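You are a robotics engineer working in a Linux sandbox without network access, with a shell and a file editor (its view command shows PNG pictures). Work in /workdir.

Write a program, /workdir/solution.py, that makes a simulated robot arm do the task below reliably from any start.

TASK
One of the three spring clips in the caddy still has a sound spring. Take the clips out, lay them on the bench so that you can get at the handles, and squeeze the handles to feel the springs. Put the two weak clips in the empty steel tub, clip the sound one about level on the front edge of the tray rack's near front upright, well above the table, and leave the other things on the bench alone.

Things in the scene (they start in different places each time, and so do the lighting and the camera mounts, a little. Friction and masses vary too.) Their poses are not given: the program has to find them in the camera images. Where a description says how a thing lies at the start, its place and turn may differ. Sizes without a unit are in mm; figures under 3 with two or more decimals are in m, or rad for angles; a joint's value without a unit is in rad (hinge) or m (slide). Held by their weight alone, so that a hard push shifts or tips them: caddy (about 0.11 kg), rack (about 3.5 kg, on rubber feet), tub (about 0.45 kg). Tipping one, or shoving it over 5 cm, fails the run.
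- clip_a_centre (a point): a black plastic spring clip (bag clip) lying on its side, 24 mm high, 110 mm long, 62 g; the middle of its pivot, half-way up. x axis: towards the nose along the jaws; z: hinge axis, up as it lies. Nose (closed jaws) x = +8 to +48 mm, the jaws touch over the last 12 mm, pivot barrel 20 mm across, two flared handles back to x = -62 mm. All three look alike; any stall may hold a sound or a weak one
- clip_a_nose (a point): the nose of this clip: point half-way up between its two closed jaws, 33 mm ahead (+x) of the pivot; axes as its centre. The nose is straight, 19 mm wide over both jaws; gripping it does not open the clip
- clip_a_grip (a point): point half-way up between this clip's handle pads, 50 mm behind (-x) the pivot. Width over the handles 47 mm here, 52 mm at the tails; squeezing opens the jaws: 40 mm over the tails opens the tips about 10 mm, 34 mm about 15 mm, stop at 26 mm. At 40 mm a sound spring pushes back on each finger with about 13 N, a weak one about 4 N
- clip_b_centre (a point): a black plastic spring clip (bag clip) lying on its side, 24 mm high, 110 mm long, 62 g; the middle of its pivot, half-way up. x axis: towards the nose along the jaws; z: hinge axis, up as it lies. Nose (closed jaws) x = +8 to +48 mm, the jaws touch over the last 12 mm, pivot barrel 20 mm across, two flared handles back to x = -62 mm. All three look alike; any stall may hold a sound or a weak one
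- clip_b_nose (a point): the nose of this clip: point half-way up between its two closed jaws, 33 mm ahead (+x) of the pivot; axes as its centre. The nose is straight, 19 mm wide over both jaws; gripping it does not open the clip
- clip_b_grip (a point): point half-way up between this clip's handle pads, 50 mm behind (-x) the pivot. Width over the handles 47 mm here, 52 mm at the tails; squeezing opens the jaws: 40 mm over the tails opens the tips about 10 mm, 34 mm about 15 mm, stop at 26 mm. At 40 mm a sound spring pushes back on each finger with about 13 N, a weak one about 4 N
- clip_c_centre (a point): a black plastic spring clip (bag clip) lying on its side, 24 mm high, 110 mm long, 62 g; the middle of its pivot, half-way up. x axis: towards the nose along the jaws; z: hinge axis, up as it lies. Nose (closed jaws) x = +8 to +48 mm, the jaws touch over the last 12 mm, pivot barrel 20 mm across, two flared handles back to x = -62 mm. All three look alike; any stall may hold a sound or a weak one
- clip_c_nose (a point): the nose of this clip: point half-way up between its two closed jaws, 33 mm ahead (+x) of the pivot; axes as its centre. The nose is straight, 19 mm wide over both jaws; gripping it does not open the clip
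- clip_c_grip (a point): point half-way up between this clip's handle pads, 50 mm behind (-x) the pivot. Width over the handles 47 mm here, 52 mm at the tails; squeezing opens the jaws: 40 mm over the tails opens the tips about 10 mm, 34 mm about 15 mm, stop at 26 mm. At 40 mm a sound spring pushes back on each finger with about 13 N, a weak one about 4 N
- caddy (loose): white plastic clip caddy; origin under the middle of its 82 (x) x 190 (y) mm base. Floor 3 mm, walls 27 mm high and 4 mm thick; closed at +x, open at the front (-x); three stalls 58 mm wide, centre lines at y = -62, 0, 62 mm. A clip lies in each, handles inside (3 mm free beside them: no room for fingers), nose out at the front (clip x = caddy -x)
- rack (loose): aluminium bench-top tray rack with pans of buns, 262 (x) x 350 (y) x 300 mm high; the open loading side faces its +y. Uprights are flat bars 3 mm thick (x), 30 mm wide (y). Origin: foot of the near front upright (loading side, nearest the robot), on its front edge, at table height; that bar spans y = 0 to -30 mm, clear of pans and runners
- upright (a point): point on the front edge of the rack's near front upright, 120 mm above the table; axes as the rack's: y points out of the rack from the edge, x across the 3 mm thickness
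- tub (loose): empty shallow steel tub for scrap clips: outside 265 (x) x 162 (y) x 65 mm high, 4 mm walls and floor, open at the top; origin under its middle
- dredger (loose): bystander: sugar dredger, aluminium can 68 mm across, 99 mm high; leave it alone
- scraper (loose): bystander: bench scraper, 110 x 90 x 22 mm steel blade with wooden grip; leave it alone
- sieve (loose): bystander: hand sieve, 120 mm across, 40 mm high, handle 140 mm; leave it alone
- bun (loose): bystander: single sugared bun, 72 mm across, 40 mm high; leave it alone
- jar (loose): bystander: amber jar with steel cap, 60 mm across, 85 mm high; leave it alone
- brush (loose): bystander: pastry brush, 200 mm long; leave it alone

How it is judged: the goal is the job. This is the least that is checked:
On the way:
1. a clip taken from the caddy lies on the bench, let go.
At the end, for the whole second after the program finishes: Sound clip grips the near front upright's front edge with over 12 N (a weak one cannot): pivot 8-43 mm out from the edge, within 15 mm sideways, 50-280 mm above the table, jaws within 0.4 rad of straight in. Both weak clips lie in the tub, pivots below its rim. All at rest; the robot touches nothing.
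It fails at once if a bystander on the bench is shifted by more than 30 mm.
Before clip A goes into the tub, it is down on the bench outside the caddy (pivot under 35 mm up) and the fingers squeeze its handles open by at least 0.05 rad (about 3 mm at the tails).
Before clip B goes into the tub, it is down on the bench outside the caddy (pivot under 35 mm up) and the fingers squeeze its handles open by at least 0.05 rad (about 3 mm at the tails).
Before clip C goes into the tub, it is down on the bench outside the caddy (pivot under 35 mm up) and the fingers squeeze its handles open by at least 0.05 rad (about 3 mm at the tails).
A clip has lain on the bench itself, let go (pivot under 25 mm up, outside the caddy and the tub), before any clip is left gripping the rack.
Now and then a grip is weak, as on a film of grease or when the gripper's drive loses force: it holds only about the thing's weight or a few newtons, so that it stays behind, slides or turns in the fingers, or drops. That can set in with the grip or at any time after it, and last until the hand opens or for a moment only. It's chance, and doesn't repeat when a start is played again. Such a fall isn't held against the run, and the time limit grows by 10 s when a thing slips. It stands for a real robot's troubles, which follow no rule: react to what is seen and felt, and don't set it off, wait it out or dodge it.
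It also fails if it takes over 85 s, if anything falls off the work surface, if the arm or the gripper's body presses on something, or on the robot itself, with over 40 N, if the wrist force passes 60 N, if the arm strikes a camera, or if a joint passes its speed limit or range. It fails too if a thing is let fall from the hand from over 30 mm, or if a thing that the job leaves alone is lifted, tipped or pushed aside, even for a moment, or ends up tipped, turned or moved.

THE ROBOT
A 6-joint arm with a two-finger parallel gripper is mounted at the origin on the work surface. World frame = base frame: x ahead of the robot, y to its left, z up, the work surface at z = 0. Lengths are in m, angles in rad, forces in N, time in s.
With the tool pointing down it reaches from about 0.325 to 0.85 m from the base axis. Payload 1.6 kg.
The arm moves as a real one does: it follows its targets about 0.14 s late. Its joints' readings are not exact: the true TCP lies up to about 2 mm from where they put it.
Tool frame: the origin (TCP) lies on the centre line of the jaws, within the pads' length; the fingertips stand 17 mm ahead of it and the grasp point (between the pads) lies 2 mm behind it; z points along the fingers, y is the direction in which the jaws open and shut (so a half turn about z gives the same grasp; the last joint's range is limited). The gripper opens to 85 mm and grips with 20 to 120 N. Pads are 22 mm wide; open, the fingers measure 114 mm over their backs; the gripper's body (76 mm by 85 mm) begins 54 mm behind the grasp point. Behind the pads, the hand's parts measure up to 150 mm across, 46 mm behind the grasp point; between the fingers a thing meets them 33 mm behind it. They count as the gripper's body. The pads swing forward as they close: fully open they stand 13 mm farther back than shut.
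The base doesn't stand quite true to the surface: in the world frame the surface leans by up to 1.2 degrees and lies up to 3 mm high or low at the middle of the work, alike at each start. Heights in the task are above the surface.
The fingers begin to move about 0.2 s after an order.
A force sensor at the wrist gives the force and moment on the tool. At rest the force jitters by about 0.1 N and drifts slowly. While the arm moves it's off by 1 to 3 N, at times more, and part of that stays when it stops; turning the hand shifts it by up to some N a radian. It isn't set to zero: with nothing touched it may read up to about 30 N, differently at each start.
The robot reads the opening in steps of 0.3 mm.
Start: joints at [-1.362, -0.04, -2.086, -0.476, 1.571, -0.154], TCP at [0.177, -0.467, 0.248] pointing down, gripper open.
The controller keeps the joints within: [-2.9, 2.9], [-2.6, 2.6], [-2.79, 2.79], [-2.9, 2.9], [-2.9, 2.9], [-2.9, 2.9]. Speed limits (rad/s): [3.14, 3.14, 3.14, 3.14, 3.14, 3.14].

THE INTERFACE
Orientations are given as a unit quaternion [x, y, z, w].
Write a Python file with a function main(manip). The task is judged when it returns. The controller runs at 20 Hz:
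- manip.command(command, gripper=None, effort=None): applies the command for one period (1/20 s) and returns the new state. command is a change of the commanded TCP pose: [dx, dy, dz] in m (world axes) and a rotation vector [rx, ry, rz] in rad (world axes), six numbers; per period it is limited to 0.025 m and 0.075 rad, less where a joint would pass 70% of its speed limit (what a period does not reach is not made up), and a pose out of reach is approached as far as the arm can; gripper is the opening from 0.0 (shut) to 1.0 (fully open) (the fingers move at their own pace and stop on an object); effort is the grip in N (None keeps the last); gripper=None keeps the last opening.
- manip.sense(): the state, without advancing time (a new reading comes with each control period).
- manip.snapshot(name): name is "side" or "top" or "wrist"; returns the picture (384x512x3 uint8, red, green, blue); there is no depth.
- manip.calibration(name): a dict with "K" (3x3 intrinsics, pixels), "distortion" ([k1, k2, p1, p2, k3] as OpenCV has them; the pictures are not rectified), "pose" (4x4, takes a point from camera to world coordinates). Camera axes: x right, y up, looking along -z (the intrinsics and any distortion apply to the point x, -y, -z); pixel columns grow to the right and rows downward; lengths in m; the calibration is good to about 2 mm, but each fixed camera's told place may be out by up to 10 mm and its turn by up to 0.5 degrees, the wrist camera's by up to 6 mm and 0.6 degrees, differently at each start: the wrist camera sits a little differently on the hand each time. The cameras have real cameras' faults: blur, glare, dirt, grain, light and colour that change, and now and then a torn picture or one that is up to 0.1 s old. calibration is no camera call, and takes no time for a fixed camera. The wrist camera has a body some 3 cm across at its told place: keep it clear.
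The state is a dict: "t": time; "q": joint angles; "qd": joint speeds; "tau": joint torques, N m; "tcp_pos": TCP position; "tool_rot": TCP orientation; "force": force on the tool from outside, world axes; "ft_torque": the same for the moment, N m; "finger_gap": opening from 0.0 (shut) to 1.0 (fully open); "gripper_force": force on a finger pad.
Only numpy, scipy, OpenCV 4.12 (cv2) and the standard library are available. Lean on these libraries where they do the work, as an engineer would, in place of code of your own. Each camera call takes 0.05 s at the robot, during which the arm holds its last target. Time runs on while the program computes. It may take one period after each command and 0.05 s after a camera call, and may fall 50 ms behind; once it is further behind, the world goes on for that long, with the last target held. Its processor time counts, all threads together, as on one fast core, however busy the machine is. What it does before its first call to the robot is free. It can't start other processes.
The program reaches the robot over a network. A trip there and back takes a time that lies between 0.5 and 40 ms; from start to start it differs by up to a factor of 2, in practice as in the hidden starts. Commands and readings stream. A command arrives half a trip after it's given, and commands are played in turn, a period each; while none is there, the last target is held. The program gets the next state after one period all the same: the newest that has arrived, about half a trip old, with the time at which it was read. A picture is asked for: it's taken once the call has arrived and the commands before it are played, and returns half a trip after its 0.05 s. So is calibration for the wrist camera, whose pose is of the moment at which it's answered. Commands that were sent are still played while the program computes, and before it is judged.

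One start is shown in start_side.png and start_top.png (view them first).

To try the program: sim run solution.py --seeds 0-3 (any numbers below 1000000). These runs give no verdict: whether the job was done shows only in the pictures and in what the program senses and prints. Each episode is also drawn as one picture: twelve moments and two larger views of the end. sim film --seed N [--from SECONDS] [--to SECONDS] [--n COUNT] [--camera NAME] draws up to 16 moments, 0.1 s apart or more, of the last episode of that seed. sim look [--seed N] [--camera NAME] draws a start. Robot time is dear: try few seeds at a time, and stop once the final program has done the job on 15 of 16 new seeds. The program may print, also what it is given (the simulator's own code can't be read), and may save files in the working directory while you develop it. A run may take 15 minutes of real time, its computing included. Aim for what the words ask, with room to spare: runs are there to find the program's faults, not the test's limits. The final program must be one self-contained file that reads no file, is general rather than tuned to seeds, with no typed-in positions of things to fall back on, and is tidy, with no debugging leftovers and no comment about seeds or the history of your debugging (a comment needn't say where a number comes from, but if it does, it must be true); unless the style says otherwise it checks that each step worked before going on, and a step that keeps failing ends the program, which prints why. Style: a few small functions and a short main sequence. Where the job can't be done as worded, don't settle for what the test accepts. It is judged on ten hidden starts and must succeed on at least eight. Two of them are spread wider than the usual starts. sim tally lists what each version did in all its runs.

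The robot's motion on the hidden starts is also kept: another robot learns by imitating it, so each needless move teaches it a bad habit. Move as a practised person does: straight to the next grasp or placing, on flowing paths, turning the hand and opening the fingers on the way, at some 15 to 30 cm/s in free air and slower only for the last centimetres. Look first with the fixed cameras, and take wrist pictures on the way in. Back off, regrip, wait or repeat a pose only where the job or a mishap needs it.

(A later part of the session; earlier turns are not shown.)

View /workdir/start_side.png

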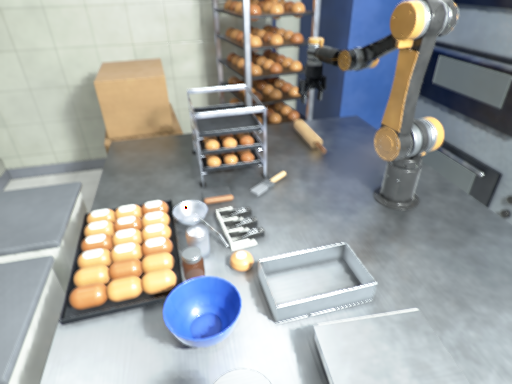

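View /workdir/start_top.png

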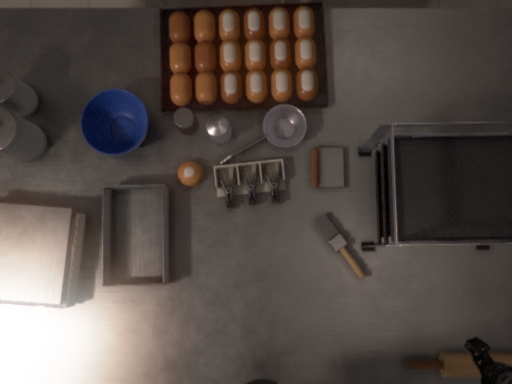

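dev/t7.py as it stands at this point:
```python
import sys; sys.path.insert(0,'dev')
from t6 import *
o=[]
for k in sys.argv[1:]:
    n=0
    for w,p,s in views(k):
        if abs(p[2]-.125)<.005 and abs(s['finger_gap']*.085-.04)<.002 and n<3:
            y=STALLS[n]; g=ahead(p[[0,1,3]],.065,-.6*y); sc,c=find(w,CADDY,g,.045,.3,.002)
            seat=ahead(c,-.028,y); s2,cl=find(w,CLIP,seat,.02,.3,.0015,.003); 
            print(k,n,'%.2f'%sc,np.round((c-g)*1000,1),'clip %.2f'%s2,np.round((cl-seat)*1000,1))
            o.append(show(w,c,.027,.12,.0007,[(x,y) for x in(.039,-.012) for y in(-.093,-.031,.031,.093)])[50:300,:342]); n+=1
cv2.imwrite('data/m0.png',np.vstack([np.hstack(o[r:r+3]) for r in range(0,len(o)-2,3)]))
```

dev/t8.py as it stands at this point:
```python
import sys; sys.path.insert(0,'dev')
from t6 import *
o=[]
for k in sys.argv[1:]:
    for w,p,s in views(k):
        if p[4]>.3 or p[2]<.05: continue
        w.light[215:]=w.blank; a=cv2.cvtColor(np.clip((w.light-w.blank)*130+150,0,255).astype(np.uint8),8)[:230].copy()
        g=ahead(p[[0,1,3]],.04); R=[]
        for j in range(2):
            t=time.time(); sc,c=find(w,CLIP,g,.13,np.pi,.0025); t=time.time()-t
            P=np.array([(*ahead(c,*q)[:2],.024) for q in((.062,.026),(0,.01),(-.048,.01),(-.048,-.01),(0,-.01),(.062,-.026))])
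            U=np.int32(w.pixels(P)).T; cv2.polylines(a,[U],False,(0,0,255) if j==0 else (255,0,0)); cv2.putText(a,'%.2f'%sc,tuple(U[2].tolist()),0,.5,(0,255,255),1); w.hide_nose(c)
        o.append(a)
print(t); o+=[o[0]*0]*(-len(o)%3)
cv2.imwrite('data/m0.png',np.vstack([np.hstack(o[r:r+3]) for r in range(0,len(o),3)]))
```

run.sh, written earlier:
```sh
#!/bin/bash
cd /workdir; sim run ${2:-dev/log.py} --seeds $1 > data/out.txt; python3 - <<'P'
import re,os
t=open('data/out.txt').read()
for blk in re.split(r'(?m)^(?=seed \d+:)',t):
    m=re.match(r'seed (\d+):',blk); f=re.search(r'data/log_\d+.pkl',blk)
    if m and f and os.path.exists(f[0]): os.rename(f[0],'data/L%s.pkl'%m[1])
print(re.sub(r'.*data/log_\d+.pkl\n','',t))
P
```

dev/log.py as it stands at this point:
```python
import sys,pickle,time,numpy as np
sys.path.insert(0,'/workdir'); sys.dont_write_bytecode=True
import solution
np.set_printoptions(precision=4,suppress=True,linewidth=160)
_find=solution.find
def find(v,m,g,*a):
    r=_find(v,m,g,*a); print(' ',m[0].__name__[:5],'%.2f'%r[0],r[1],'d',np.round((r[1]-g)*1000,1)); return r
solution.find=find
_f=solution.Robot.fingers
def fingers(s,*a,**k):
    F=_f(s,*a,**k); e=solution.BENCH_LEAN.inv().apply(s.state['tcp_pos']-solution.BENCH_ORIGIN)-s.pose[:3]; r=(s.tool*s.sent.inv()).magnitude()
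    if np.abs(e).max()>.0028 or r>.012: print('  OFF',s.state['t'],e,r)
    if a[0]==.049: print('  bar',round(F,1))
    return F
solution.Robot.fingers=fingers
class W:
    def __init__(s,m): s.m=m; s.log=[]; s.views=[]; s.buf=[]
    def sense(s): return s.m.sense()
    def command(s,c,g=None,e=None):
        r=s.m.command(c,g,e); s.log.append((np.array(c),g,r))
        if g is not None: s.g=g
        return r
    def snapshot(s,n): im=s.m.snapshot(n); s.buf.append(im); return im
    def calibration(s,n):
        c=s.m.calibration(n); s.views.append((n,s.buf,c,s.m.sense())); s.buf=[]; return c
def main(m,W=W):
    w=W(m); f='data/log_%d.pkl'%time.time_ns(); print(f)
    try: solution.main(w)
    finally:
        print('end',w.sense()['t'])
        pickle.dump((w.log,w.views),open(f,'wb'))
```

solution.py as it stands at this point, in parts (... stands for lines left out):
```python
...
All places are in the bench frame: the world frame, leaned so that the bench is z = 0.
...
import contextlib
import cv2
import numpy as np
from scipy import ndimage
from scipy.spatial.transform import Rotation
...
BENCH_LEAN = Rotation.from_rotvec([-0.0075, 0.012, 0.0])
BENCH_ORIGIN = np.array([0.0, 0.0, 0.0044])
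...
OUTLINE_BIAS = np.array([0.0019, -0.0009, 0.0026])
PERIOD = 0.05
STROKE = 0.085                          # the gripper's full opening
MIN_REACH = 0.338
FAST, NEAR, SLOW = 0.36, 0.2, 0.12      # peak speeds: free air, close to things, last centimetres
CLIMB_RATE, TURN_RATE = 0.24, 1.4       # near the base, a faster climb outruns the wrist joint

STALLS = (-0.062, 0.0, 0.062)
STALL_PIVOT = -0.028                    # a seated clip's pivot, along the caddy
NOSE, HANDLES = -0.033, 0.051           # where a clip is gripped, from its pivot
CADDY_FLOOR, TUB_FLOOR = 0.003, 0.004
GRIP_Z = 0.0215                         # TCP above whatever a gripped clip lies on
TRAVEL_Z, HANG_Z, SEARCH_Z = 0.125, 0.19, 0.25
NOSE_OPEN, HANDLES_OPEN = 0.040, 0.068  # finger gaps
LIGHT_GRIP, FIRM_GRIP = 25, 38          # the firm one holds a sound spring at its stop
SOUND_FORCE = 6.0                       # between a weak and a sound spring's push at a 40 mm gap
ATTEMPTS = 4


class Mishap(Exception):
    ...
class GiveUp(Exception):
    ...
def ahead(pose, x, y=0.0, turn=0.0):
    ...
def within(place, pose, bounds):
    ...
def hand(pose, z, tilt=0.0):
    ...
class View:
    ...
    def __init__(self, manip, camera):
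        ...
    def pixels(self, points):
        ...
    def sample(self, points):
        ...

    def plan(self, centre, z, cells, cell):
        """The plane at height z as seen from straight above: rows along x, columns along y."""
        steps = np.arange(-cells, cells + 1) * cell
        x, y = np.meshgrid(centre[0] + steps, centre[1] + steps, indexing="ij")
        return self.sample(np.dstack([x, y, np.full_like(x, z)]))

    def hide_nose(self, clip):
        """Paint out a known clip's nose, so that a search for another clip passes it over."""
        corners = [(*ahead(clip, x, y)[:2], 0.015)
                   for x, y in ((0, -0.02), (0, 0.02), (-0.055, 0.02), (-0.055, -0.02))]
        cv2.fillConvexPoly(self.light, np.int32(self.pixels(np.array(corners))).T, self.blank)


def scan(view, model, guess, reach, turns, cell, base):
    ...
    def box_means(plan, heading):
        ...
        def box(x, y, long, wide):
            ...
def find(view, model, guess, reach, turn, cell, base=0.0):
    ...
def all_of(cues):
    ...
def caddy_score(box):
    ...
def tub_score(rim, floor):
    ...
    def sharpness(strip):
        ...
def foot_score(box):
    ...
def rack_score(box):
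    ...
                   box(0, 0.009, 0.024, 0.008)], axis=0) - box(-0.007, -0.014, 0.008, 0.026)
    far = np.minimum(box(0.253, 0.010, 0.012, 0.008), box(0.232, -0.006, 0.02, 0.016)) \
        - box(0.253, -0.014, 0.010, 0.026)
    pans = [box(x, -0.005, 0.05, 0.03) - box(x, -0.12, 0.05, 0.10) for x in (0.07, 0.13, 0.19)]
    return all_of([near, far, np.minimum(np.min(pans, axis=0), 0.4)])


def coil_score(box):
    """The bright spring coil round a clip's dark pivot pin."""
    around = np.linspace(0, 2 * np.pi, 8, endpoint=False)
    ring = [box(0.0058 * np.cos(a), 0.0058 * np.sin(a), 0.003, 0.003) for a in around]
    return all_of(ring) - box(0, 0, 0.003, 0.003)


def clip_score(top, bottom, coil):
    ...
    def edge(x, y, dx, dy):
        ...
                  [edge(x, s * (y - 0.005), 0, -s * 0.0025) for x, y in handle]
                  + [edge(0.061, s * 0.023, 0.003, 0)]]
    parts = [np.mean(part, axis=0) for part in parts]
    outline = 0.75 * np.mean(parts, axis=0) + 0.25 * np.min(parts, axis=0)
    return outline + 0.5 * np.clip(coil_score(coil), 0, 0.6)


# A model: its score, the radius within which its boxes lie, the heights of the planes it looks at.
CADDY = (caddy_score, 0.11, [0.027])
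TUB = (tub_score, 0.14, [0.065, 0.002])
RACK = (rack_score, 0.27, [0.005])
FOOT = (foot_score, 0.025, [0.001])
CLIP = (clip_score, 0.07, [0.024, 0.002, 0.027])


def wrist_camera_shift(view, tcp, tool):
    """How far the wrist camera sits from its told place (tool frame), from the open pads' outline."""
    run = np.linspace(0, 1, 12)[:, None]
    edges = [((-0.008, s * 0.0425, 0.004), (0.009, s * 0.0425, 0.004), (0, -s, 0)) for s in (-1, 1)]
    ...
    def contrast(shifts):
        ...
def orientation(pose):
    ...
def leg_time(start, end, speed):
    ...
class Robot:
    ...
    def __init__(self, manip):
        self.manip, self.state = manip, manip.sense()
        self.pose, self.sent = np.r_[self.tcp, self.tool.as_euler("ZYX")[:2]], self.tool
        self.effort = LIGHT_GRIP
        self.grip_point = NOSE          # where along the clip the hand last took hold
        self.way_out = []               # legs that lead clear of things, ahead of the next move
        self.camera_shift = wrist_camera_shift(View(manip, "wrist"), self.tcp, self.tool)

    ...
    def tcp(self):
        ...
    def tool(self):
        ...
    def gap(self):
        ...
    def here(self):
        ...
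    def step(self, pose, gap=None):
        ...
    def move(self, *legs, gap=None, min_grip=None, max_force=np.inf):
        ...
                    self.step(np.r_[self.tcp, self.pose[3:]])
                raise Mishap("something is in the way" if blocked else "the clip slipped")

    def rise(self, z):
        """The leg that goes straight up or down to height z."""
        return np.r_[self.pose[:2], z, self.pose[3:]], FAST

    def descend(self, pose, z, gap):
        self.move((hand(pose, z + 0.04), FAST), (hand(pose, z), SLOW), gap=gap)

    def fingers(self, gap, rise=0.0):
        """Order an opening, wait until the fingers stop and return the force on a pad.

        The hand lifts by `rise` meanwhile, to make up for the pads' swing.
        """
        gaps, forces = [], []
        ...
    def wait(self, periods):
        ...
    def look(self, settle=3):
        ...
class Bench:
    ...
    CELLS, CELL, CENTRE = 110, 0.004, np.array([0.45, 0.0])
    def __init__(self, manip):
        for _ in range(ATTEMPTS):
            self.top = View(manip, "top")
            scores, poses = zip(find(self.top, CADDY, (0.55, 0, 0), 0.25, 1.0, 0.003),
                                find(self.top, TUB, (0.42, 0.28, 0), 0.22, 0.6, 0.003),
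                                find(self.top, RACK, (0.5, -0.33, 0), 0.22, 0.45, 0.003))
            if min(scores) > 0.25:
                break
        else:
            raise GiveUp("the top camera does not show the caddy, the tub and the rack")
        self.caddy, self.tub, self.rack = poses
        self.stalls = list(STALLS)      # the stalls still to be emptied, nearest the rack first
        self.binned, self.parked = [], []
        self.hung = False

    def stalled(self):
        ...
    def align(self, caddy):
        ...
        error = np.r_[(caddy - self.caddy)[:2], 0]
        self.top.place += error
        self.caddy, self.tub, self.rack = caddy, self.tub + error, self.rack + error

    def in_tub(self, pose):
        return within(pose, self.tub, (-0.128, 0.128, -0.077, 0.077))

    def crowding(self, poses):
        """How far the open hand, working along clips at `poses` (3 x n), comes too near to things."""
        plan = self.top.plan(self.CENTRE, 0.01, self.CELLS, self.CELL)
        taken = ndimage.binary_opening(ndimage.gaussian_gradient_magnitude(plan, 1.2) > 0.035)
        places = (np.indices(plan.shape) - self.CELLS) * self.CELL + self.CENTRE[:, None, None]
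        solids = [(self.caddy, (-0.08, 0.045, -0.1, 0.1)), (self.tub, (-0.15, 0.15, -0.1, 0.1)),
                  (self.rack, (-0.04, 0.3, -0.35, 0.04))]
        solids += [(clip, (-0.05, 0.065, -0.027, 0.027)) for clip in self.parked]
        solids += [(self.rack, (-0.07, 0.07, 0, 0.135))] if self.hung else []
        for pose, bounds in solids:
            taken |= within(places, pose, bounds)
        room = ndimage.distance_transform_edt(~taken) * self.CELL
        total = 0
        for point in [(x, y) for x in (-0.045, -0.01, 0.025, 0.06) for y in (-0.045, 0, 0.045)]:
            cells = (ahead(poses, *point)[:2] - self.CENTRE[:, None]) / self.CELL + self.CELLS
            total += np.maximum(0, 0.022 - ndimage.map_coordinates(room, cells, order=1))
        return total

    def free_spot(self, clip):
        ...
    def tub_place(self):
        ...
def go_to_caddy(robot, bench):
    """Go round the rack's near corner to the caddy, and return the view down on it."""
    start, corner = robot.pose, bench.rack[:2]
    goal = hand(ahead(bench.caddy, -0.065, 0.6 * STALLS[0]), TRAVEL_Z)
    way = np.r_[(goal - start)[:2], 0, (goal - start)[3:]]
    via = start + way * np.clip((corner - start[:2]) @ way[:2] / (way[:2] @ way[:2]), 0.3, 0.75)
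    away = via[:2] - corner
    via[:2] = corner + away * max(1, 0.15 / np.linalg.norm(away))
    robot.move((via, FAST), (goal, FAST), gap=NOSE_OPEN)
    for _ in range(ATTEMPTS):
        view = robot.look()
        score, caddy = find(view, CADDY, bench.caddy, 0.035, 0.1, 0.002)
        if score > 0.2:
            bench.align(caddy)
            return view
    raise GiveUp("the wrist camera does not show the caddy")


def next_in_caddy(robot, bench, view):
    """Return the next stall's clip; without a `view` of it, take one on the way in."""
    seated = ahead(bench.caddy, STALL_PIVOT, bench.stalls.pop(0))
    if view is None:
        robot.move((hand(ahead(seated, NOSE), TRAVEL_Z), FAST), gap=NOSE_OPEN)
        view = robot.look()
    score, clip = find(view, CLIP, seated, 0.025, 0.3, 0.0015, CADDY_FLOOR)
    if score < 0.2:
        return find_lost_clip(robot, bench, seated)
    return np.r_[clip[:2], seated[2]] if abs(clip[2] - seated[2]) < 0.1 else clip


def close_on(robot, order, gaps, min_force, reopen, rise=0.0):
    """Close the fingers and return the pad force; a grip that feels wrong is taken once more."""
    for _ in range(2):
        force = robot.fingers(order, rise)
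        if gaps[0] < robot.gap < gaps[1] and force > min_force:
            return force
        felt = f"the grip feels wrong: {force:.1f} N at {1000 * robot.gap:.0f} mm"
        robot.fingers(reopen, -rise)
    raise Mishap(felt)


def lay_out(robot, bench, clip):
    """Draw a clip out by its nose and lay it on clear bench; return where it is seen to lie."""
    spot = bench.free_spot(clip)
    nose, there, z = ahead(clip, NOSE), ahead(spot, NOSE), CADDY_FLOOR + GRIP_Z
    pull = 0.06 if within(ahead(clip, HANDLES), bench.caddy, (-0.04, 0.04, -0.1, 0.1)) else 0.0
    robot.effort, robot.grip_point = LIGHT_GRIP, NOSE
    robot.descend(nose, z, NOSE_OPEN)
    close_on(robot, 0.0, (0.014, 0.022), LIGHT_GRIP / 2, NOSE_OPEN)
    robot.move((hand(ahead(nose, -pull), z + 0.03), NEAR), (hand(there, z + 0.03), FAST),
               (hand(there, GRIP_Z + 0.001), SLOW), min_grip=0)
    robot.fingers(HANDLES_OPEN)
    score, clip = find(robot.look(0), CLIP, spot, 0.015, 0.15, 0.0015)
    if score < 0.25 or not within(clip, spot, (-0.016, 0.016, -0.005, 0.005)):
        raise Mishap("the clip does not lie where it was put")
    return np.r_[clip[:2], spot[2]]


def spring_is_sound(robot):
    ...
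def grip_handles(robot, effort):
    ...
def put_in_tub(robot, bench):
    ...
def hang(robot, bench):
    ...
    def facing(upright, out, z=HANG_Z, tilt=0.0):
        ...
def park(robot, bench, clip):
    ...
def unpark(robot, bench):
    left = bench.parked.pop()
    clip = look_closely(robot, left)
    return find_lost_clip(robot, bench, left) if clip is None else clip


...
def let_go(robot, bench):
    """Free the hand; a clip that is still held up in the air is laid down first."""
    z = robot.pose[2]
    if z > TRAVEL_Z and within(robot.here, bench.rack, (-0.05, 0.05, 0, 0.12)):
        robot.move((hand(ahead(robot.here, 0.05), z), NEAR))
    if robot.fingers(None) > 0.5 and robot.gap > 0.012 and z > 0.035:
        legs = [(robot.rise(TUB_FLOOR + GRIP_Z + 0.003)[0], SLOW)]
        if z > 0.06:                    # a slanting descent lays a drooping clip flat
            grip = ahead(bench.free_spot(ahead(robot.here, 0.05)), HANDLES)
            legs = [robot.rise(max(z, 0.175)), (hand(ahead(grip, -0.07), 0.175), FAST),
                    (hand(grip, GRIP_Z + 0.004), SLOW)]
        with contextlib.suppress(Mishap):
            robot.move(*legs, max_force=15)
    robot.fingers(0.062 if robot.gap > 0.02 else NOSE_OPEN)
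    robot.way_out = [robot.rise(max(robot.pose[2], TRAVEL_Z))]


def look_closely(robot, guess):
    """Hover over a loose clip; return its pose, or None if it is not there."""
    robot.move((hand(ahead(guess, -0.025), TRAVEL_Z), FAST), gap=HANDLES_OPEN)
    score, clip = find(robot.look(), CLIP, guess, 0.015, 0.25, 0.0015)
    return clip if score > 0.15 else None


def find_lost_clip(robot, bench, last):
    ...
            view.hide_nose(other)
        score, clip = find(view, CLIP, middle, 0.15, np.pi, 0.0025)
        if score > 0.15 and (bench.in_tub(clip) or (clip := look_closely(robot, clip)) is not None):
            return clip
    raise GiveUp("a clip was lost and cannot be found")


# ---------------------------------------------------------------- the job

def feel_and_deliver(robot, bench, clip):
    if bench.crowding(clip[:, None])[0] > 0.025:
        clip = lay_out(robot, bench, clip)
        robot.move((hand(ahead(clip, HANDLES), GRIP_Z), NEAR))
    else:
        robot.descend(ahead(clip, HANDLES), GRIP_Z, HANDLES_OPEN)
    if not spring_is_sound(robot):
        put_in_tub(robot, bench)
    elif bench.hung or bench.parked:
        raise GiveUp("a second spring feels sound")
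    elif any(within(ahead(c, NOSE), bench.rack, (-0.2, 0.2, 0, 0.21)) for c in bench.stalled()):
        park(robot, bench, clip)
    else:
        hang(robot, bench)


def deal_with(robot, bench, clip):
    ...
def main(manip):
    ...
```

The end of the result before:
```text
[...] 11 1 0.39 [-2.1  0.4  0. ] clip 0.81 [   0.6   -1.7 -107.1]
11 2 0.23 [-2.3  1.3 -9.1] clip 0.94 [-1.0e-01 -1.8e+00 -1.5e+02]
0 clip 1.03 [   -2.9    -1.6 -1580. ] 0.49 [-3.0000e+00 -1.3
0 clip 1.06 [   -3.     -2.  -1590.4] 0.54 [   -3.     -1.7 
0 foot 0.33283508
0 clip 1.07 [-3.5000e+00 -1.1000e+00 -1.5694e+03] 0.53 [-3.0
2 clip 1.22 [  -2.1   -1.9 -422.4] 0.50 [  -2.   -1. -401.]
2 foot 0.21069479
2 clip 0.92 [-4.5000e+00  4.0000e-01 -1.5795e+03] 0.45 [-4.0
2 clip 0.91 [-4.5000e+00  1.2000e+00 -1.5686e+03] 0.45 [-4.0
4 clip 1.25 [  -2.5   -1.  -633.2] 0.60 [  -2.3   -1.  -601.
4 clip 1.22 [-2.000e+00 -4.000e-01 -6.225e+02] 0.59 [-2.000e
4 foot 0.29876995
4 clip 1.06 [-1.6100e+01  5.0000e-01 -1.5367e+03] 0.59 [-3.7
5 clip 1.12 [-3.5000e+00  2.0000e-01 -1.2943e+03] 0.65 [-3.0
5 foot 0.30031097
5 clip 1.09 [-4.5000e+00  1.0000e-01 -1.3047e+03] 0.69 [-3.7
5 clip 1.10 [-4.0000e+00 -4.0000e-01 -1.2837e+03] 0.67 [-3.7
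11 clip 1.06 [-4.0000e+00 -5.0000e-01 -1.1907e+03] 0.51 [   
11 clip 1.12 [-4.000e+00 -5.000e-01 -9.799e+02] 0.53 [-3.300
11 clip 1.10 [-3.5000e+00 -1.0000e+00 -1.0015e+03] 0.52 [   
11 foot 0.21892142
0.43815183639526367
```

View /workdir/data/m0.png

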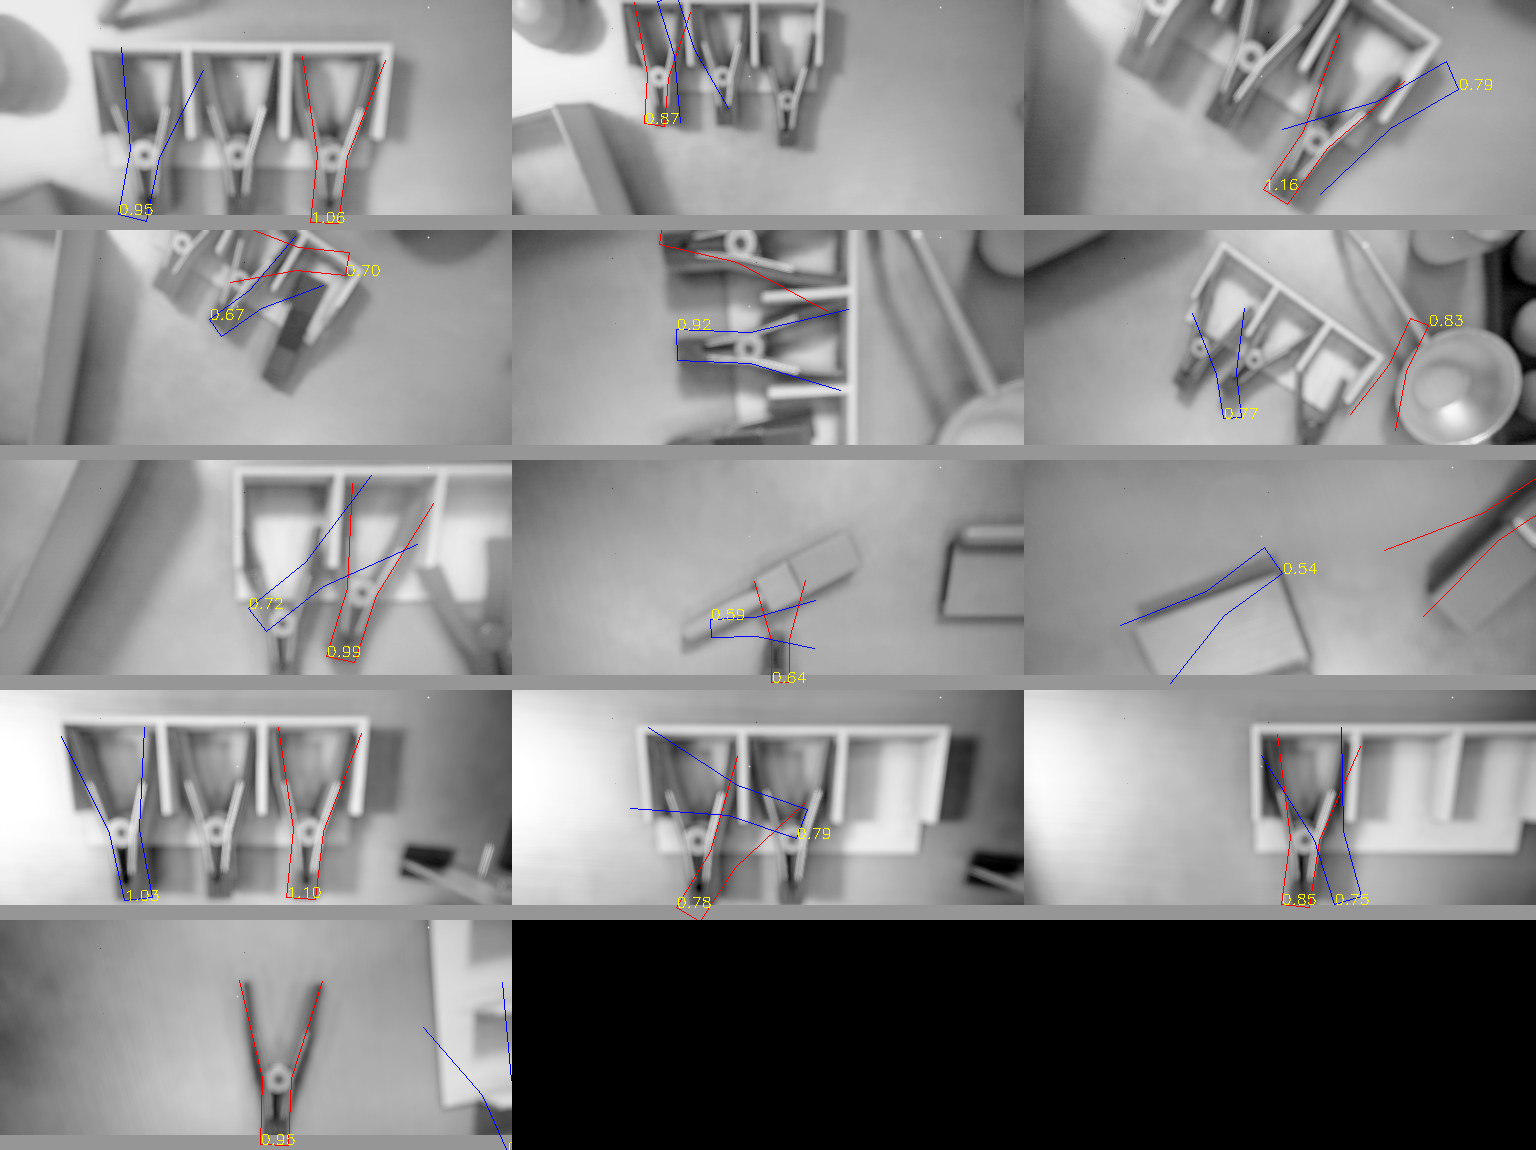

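```bash
cd /workdir; python3 - <<'E'
s=open('solution.py').read()
a=s.index('def coil_score'); b=s.index('# A model:')
s=s[:a]+'''def spring_score(box):
    """The bright coil round a clip's dark pivot pin, and its legs along the handles and jaws."""
    around = np.linspace(0, 2 * np.pi, 8, endpoint=False)
    ring = [box(0.0058 * np.cos(a), 0.0058 * np.sin(a), 0.003, 0.003) for a in around]
    coil = all_of(ring) - box(0, 0, 0.003, 0.003)
    legs = [2 * box(x, s * y, 0.005, 0.002) - box(x, s * (y - 0.004), 0.005, 0.002)
            - box(x, s * (y + 0.004), 0.005, 0.002)
            for s in (-1, 1) for x, y in ((0.015, 0.0105), (0.021, 0.0125), (0.027, 0.0145))]
    slot = box(-0.018, -0.005, 0.012, 0.003) + box(-0.018, 0.005, 0.012, 0.003) \\
        - 2 * box(-0.018, 0, 0.012, 0.003)
    lines = np.clip(0.5 * np.mean(legs, axis=0) + 0.25 * slot, 0, None)
    return np.clip(coil - 0.1, 0, None) + np.minimum(lines, np.clip(2 * (coil - 0.1), 0, None))


def clip_score(body, top):
    """A dark nose and two dark flared handles with bench round them; the spring if that side is up."""
    nose = [body(-0.03, s * 0.020, 0.03, 0.008) - body(-0.03, s * 0.004, 0.03, 0.008) for s in (-1, 1)]
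    tip = body(-0.056, 0, 0.008, 0.016) - body(-0.040, 0, 0.010, 0.016)
    handles = [np.mean([(body(x, s * (y + 0.011), 0.01, 0.005) + body(x, 0, 0.01, 0.005)) / 2
                        - body(x, s * y, 0.01, 0.005)
                        for x, y in ((0.036, 0.0175), (0.046, 0.0195), (0.056, 0.022))], axis=0)
               for s in (-1, 1)]
    shape = all_of(np.minimum(nose + [tip] + handles, 0.5))
    return shape + np.minimum(spring_score(top), 4 * np.maximum(shape, 0))


'''+s[b:]
s=s.replace("CLIP = (clip_score, 0.07, [0.024, 0.002, 0.027])","CLIP = (clip_score, 0.07, [0.022, 0.027])")
open('solution.py','w').write(s)
E
sed -i 's/coil_score/spring_score/; s/COIL=(spring_score,.01/COIL=(spring_score,.04/; s/rel=lambda c:.*/rel=lambda c:np.round(ahead((0,0,-g[2]),*(c-g)[:2],c[2])*1000,1).tolist()/' dev/t6.py
python3 dev/t7.py 6 8 11; python3 dev/t6.py 2 4 5 11| cut -c1-40;python3 dev/t8.py 9 3
```

View /workdir/data/m0.png

```text
6 0 0.69 [0.1 1.3 0. ] clip 1.32 [ 1.5 -0.1  0. ]
6 1 0.44 [-2.7  0.1  9.1] clip 1.58 [  1.   -0.5 -21.4]
6 2 0.24 [-2.1 -1.9  0. ] clip 1.22 [  0.    0.  -10.7]
8 0 0.64 [ -3.3   3.  -18.2] clip 1.56 [1.6 0.  0. ]
8 1 0.38 [-3.4  0.4  0. ] clip 1.73 [  0.    0.  -10.7]
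8 2 0.18 [-4.   0.5 -9.1] clip 1.80 [-0.3 -2.5  0. ]
11 0 0.63 [ 7.3  1.8 -9.1] clip 1.33 [0.5 0.9 0. ]
11 1 0.39 [-2.1  0.4  0. ] clip 1.19 [ 0.7 -0.9  0. ]
11 2 0.23 [-2.3  1.3 -9.1] clip 1.71 [ -0.6  -2.  -10.7]
2 clip 1.17 [-3.0, -0.4, -32.1] 0.80 [-2
2 foot 0.21069479
2 clip 1.02 [-4.5, 0.5, -10.7] 0.64 [-4.
2 clip 1.05 [-4.5, 0.9, 10.7] 0.68 [-4.3
4 clip 1.35 [-3.0, 0.0, -32.1] 1.01 [-2.
4 clip 1.38 [-2.5, 0.5, -10.7] 1.05 [-2.
4 foot 0.29876995
4 clip 1.30 [-4.0, -0.1, 10.7] 0.88 [-4.
5 clip 1.31 [-3.0, 0.5, -10.7] 0.91 [-3.
5 foot 0.30031097
5 clip 1.38 [-4.0, 0.5, 0.0] 0.98 [-4.0,
5 clip 1.24 [-3.5, -0.1, 21.4] 0.94 [-3.
11 clip 1.28 [-4.0, -0.0, -10.7] 0.81 [-
11 clip 1.29 [-4.0, 0.1, -32.1] 0.75 [-3
11 clip 1.25 [-3.5, -0.9, -42.9] 0.68 [-
11 foot 0.21892142
0.2328019142150879
```

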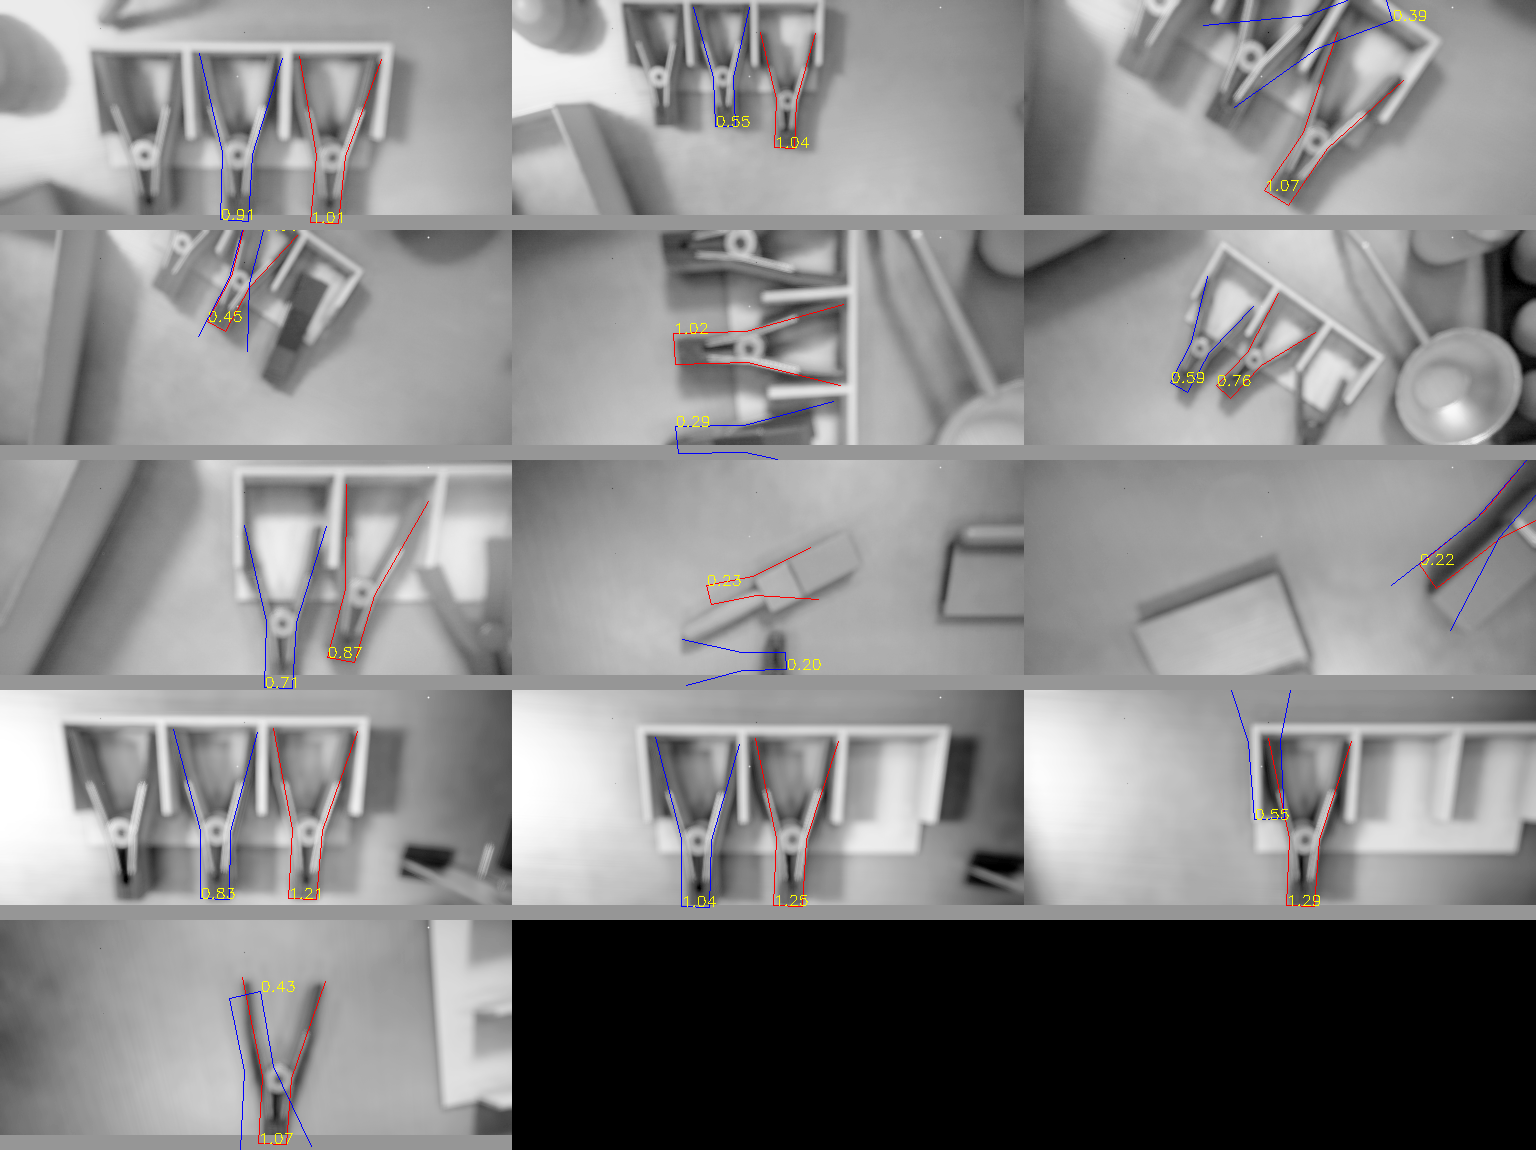

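```bash
cd /workdir; python3 - <<'E'
s=open('solution.py').read()
def rep(a,b):
    global s
    assert s.count(a)==1,(a,s.count(a)); s=s.replace(a,b)
a=s.index('    def hide_nose'); b=s.index('def scan')
s=s[:a]+'''    def hide(self, pose, bounds):
        """Paint out a known thing, so that a search for a lost clip passes it over."""
        corners = [(*ahead(pose, x, y)[:2], 0.02) for x in bounds[:2] for y in bounds[2:]]
        outline = cv2.convexHull(np.int32(self.pixels(np.array(corners))).T.copy())
        cv2.fillConvexPoly(self.light, outline, self.blank)


'''+s[b:]
rep("TRAVEL_Z, HANG_Z, SEARCH_Z = 0.125, 0.19, 0.25","TRAVEL_Z, HANG_Z = 0.125, 0.19")
rep("CADDY_FLOOR, TUB_FLOOR =","CLIP_BOUNDS = (-0.05, 0.064, -0.027, 0.027)\nCADDY_FLOOR, TUB_FLOOR =")
rep("(clip, (-0.05, 0.065, -0.027, 0.027))","(clip, CLIP_BOUNDS)")
rep('''        self.grip_point = NOSE          # where along the clip the hand last took hold
''','''        self.grip_point = NOSE          # where along the clip the hand last took hold,
        self.gripped_at = self.here     # and where the hand was then
''')
rep('''    def descend(self, pose, z, gap):
        self.move((hand(pose, z + 0.04), FAST), (hand(pose, z), SLOW), gap=gap)

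''','')
rep('''    def crowding(self, poses):
        """How far the open hand, working along clips at `poses` (3 x n), comes too near to things."""''',
'''    def clear_of_rack(self, pose):
        """`pose`, moved out from the rack's front as far as a hand hovering there needs."""
        out = 0.19 if self.hung else 0.1
        while within(pose, self.rack, (-0.1, 0.36, -0.45, out)):
            pose = np.r_[ahead((*pose[:2], self.rack[2]), 0, 0.01)[:2], pose[2]]
        return pose

    def crowding(self, poses, along=(-0.045, -0.01, 0.025, 0.06)):
        """How far the open hand, working `along` clips at `poses` (3 x n), comes too near to things."""''')
rep("for x in (-0.045, -0.01, 0.025, 0.06) for y in","for x in along for y in")
rep('''    if score < 0.2:
        return find_lost_clip(robot, bench, seated)
    return np.r_[clip[:2], seated[2]] if abs(clip[2] - seated[2]) < 0.1 else clip

''','''    return clip if score > 0.45 else find_lost_clip(robot, bench, seated)


def reach_down(robot, bench, pose, z, gap):
    if within(pose, bench.rack, (-0.055, 0.32, -0.4, 0.055)):
        raise GiveUp("a clip lies too close to the rack to be gripped")
    robot.move((hand(pose, z + 0.04), FAST), (hand(pose, z), SLOW), gap=gap)

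''')
rep("robot.descend(nose, z, NOSE_OPEN)","reach_down(robot, bench, nose, z, NOSE_OPEN)")
rep("robot.descend(ahead(clip, HANDLES), GRIP_Z, HANDLES_OPEN)","reach_down(robot, bench, ahead(clip, HANDLES), GRIP_Z, HANDLES_OPEN)")
rep('''    for _ in range(2):
        force = robot.fingers(order, rise)''','''    robot.gripped_at = robot.here
    for _ in range(2):
        force = robot.fingers(order, rise)''')
rep("if score < 0.25 or not within(clip, spot, (-0.016, 0.016, -0.005, 0.005)):","if score < 0.2 or not within(clip, spot, (-0.016, 0.016, -0.007, 0.007)):")
rep("look_closely(robot, left)","look_closely(robot, bench, left)")
rep("bench.crowding(clip[:, None])[0] > 0.025","bench.crowding(clip[:, None], along=(0.04, 0.06))[0] > 0.025")
rep('''    """Free the hand; a clip that is still held up in the air is laid down first."""
    z = robot.pose[2]
''','''    """Free the hand, first laying down a clip that it still holds; return where the clip should be."""
    z, last = robot.pose[2], robot.here
    if np.hypot(*(last - robot.gripped_at)[:2]) < 0.1:      # it may have stayed behind
        last = (last + robot.gripped_at) / 2
''')
rep('''            robot.move(*legs, max_force=15)
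''','''            robot.move(*legs, max_force=15)
        last = robot.here
''')
rep('''    robot.way_out = [robot.rise(max(robot.pose[2], TRAVEL_Z))]
''','''    robot.way_out = [robot.rise(max(robot.pose[2], TRAVEL_Z))]
    return ahead(last, -robot.grip_point)
''')
a=s.index('def look_closely'); b=s.index('# ---------------------------------------------------------------- the job')
s=s[:a]+'''def look_from_above(robot, bench, guess, z):
    """Hover so that `guess` is in full view; the clips that are accounted for are painted out."""
    robot.move((hand(bench.clear_of_rack(ahead(guess, -0.04)), z), FAST), gap=HANDLES_OPEN)
    view = robot.look()
    for other in bench.stalled() + bench.binned + bench.parked:
        view.hide(other, CLIP_BOUNDS)
    return view


def look_closely(robot, bench, guess):
    """Return the pose of a loose clip that should lie at `guess`, or None if it is not there."""
    score, clip = find(look_from_above(robot, bench, guess, TRAVEL_Z), CLIP, guess, 0.015, 0.3, 0.0015)
    return clip if score > 0.25 else None


def find_lost_clip(robot, bench, last):
    """Search round the place where a clip last was: from close by, then from higher up."""
    for shift, z, reach, needed in ((0, 0.17, 0.06, 0.6), (0, 0.3, 0.17, 0.25),
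                                    (-0.13, 0.3, 0.17, 0.25), (0.13, 0.3, 0.17, 0.25)):
        view = look_from_above(robot, bench, ahead(last, shift), z)
        if z > 0.2:                     # a clip that fell spring down is faint: hide its likes
            view.light[220:] = view.blank       # the rows that show the fingers
            view.hide(bench.caddy, (-0.045, 0.045, -0.1, 0.1))
        score, clip = find(view, CLIP, ahead(last, shift), reach, np.pi, 0.0025)
        if score > needed and not bench.in_tub(clip):
            clip = look_closely(robot, bench, clip)
        if score > needed and clip is not None:
            return clip
    raise GiveUp("a clip was lost and cannot be found")


'''+s[b:]
a=s.index('    for _ in range(ATTEMPTS):\n        try:'); b=s.index('def main')
s=s[:a]+'''    for attempts_left in reversed(range(ATTEMPTS)):
        try:
            return feel_and_deliver(robot, bench, clip)
        except Mishap as mishap:
            print("mishap:", mishap)
        last = let_go(robot, bench)
        if not attempts_left:
            raise GiveUp("one clip went wrong again and again")
        clip = find_lost_clip(robot, bench, last)
        if bench.in_tub(clip):
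            return bench.binned.append(clip)


'''+s[b:]
open('solution.py','w').write(s)
t=open('dev/log.py').read()
t=t.replace("s.buf=[]; return c","s.buf=[]; pickle.dump(([],s.views),open(s.f,'wb')); return c").replace("print(f)","print(f); w.f=f")
open('dev/log.py','w').write(t)
E
echo '[["lay_out",1,1,2,24],["put_in_tub",1,16,5,60]]' > dev/plan.json; dev/run.sh 9,12 dev/inject.py; echo '[["lay_out",2,16,2,26],["hang",1,18,5,60]]' > dev/plan.json; dev/run.sh 13,14 dev/inject.py
```

```text
seed 9: ran (52.38 s, 1.07 s of it while the program computed)
  peaks (forces smoothed over 0.04 s; joint_speed as a share of its limit): {'wrist_N': 16.12, 'joint_speed': 0.49}
  printed:
      caddy 0.43 [ 0.5882  0.1464 -0.1364] d [  38.2  146.4 -136.4]
      tub_s 0.60 [0.4182 0.3645 0.1071] d [ -1.8  84.5 107.1]
      rack_ 0.53 [ 0.4264 -0.3678 -0.0056] d [-73.6 -37.8  -5.6]
      caddy 0.51 [ 0.5792  0.1396 -0.1364] d [-9.  -6.8  0. ]
      clip_ 1.14 [ 0.5406  0.0824 -0.1685] d [ -2.5   0.4 -32.1]
      INJECT 5.1667 [0.5098 0.088  0.0239]
    mishap: the clip slipped
      clip_ 1.15 [ 0.5194  0.086  -0.1864] d [ 14.8  -2.5 -17.9]
      clip_ 1.21 [ 0.5189  0.0861 -0.1864] d [-0.5  0.1  0. ]
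      clip_ 1.09 [0.4103 0.1027 1.4107] d [ 2.3 -1.3 10.7]
    the spring pushes back with 2.6 N
      INJECT 15.8 [0.4255 0.1803 0.1202]
    mishap: the clip slipped
      clip_ 0.77 [0.4578 0.2145 1.5882] d [ 15.2 -56.4   0. ]
      clip_ 1.10 [0.4593 0.2136 1.5989] d [ 1.5 -1.  10.7]
      clip_ 1.17 [0.4099 0.1216 1.6107] d [ 1.9  1.6 10.7]
    the spring pushes back with 2.6 N
      clip_ 1.24 [ 0.5502  0.1446 -0.1792] d [ -1.3   1.2 -42.9]
      clip_ 1.07 [ 0.4     0.137  -0.0321] d [  0.    1.  -32.1]
    the spring pushes back with 2.6 N
      clip_ 1.10 [ 0.5582  0.2067 -0.2006] d [ -1.7   1.8 -64.3]
      clip_ 1.13 [ 0.399   0.137  -0.0321] d [ -1.    1.  -32.1]
    the spring pushes back with 10.8 N
      foot_ 0.29 [ 0.4224 -0.3722 -0.0056] d [5.  2.5 0. ]
      bar 0.4
    done
    end 51.0667
seed 12: ran (47.63 s, 2.14 s of it while the program computed)
  peaks (forces smoothed over 0.04 s; joint_speed as a share of its limit): {'wrist_N': 16.86, 'joint_speed': 0.54}
  printed:
      caddy 0.54 [0.5724 0.1223 0.2864] d [ 22.4 122.3 286.4]
      tub_s 0.56 [ 0.4435  0.3815 -0.1821] d [  23.5  101.5 -182.1]
      rack_ 0.68 [ 0.5692 -0.4257  0.0333] d [ 69.2 -95.7  33.3]
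      caddy 0.62 [0.5716 0.113  0.2864] d [-0.7 -9.3  0. ]
      clip_ 1.27 [0.5613 0.0454 0.2435] d [ -1.   -0.3 -42.9]
      INJECT 4.9667 [0.531  0.0376 0.0241]
    mishap: the clip slipped
      clip_ 1.10 [0.5396 0.04   0.2256] d [ 13.8   3.4 -17.9]
      clip_ 1.19 [0.5395 0.0405 0.2364] d [-0.1  0.5 10.7]
      clip_ 1.46 [ 0.4023 -0.0018  0.3679] d [  2.3  -1.8 -32.1]
    the spring pushes back with 10.8 N
      foot_ 0.56 [ 0.5727 -0.4409  0.0333] d [ 4.2 -5.9  0. ]
      bar 0.2
      clip_ 1.34 [0.544  0.106  0.2328] d [ -0.7   0.8 -53.6]
      clip_ 1.54 [0.3842 0.0555 0.4107] d [ 0.2 -0.5 10.7]
    the spring pushes back with 2.6 N
      INJECT 26.1083 [0.4376 0.097  0.1207]
    mishap: the clip slipped
      clip_ 0.25 [0.4695 0.2106 3.5348] d [  43.1   27.9 2696.4]
      clip_ 0.33 [0.5512 0.2319 0.4098] d [ 124.8   49.2 -428.6]
      clip_ 0.17 [0.5492 0.2322 0.0883] d [  -2.     0.3 -321.4]
      clip_ 0.23 [0.3144 0.2893 2.2669] d [ -25.   203.3 1428.6]
      clip_ 0.32 [ 0.5508  0.2843 -1.6081] d [   37.5     4.9 -2446.4]
      clip_ 1.30 [0.5248 0.164  0.2435] d [ -2.4  -0.6 -42.9]
      clip_ 1.53 [0.3763 0.1434 1.2321] d [ 0.3 -0.6 32.1]
    the spring pushes back with 2.6 N
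    done
    end 46.3167
seed 9 drawn, picture: /workdir/pics/film_41_9.png
seed 12 drawn, picture: /workdir/pics/film_41_12.png
2 run

seed 13: stopped at 37.39 s: the force at the wrist passed 60 N (37.39 s, 2.2 s of it while the program computed)
  peaks (forces smoothed over 0.04 s; joint_speed as a share of its limit): {'wrist_N': 61.79, 'joint_speed': 0.52}
  printed:
      caddy 0.54 [ 0.5938  0.0853 -0.0955] d [ 43.8  85.3 -95.5]
      tub_s 0.49 [0.399  0.3299 0.1929] d [-21.   49.9 192.9]
      rack_ 0.55 [ 0.519  -0.3588  0.0611] d [ 19.  -28.8  61.1]
      caddy 0.67 [ 0.5834  0.0749 -0.1136] d [-10.4 -10.4 -18.2]
      clip_ 1.55 [ 0.5472  0.0176 -0.1351] d [ -1.4   1.2 -21.4]
      clip_ 1.45 [0.4157 0.038  1.4107] d [-0.3 -2.  10.7]
    the spring pushes back with 10.8 N
      INJECT 10.475 [0.4397 0.0298 0.1157]
    mishap: the clip slipped
      clip_ 0.33 [ 0.4342 -0.1925  0.5234] d [  -35.2   -29.  -1017.9]
      clip_ 0.23 [ 0.6054 -0.2499 -1.548 ] d [  136.    -86.4 -3089.3]
      clip_ 0.35 [ 0.6028 -0.2369 -1.6195] d [  137.3    56.5 -3160.7]
      clip_ 0.27 [ 0.606  -0.2279 -1.7802] d [   3.2    9.1 -160.7]
      OFF 21.2083 [0. 0. 0.] 0.03600121656511717
      OFF 21.8083 [-0.0016 -0.0015 -0.0013] 0.03342925937196946
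      OFF 22.4083 [-0.0001  0.0004 -0.    ] 0.03556734693099757
      OFF 23.0083 [-0.0027  0.0006 -0.0025] 0.02939308474170873
    mishap: the grip feels wrong: 14.7 N at -0 mm
      OFF 23.4083 [-0.0027  0.0006 -0.0024] 0.029409126123100926
      OFF 24.3083 [0. 0. 0.] 0.02722152561044806
      clip_ 0.26 [ 0.6418 -0.2122 -2.9766] d [   24.5    18.9 -1196.4]
      clip_ 0.90 [ 0.5093 -0.3214 -0.798 ] d [-108.1  -90.3  982.1]
      clip_ 1.33 [ 0.5092 -0.3221 -0.948 ] d [  -0.1   -0.7 -150. ]
      INJECT 30.8833 [ 0.4646 -0.2651  0.0531]
    mishap: the clip slipped
      clip_ 1.46 [ 0.4604 -0.2199 -0.112 ] d [ 23.5 -25.7  35.7]
      clip_ 1.66 [ 0.4615 -0.219  -0.1013] d [ 1.1  0.9 10.7]
      OFF 35.3667 [0. 0. 0.] 0.04459557222377338
      OFF 35.8167 [-0.0017 -0.0028 -0.0012] 0.041093080242830794
      OFF 36.2667 [ 0.0002  0.0001 -0.0001] 0.04501127935984731
      OFF 36.7167 [-0.0016 -0.0028 -0.0012] 0.04165568022357023
    mishap: the grip feels wrong: 31.6 N at 25 mm
      OFF 37.1167 [-0.0016 -0.0028 -0.0012] 0.041584268801945934
seed 14: ran (45.55 s, 0.82 s of it while the program computed)
  peaks (forces smoothed over 0.04 s; joint_speed as a share of its limit): {'wrist_N': 26.7, 'joint_speed': 0.5}
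  printed:
      caddy 0.60 [ 0.6304 -0.0278 -0.3545] d [  80.4  -27.8 -354.5]
      tub_s 0.61 [ 0.3952  0.2206 -0.1821] d [ -24.8  -59.4 -182.1]
      rack_ 0.54 [ 0.4767 -0.2504  0.0778] d [-23.3  79.6  77.8]
      caddy 0.63 [ 0.6301 -0.0392 -0.3727] d [ -0.3 -11.4 -18.2]
      clip_ 1.28 [ 0.5805 -0.0852 -0.4049] d [ -1.    1.5 -32.1]
      clip_ 1.45 [ 0.4465 -0.0397 -0.2107] d [ -1.5   0.3 -10.7]
    the spring pushes back with 10.6 N
      INJECT 9.2083 [ 0.4948 -0.0547  0.1077]
    mishap: the clip slipped
      clip_ 1.01 [ 0.4354 -0.1085  0.4303] d [ -5.2 -37.3 303.6]
      clip_ 1.33 [ 0.436  -0.1099  0.4303] d [ 0.6 -1.4  0. ]
    the spring pushes back with 10.7 N
      foot_ 0.42 [ 0.4755 -0.2563  0.0778] d [-0.9  5.4  0. ]
      bar 0.1
      clip_ 1.29 [ 0.6044 -0.027  -0.4263] d [  0.4   2.  -53.6]
      INJECT 23.8417 [ 0.4559 -0.0047  0.0528]
    mishap: the clip slipped
      OFF 24.5417 [0. 0. 0.] 0.017470298781809886
      clip_ 1.16 [ 0.45   -0.0228 -0.2536] d [  2.    1.2 -53.6]
      clip_ 1.15 [ 0.4497 -0.0222 -0.275 ] d [ -0.4   0.6 -21.4]
    the spring pushes back with 2.6 N
      clip_ 1.38 [ 0.6257  0.0303 -0.4156] d [ -1.    1.5 -42.9]
      clip_ 1.44 [ 0.4471 -0.0233 -0.2214] d [ -0.9   0.7 -21.4]
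    the spring pushes back with 2.5 N
    done
    end 44.2417
seed 13 drawn, picture: /workdir/pics/film_43_13.png
seed 14 drawn, picture: /workdir/pics/film_43_14.png
2 run
```

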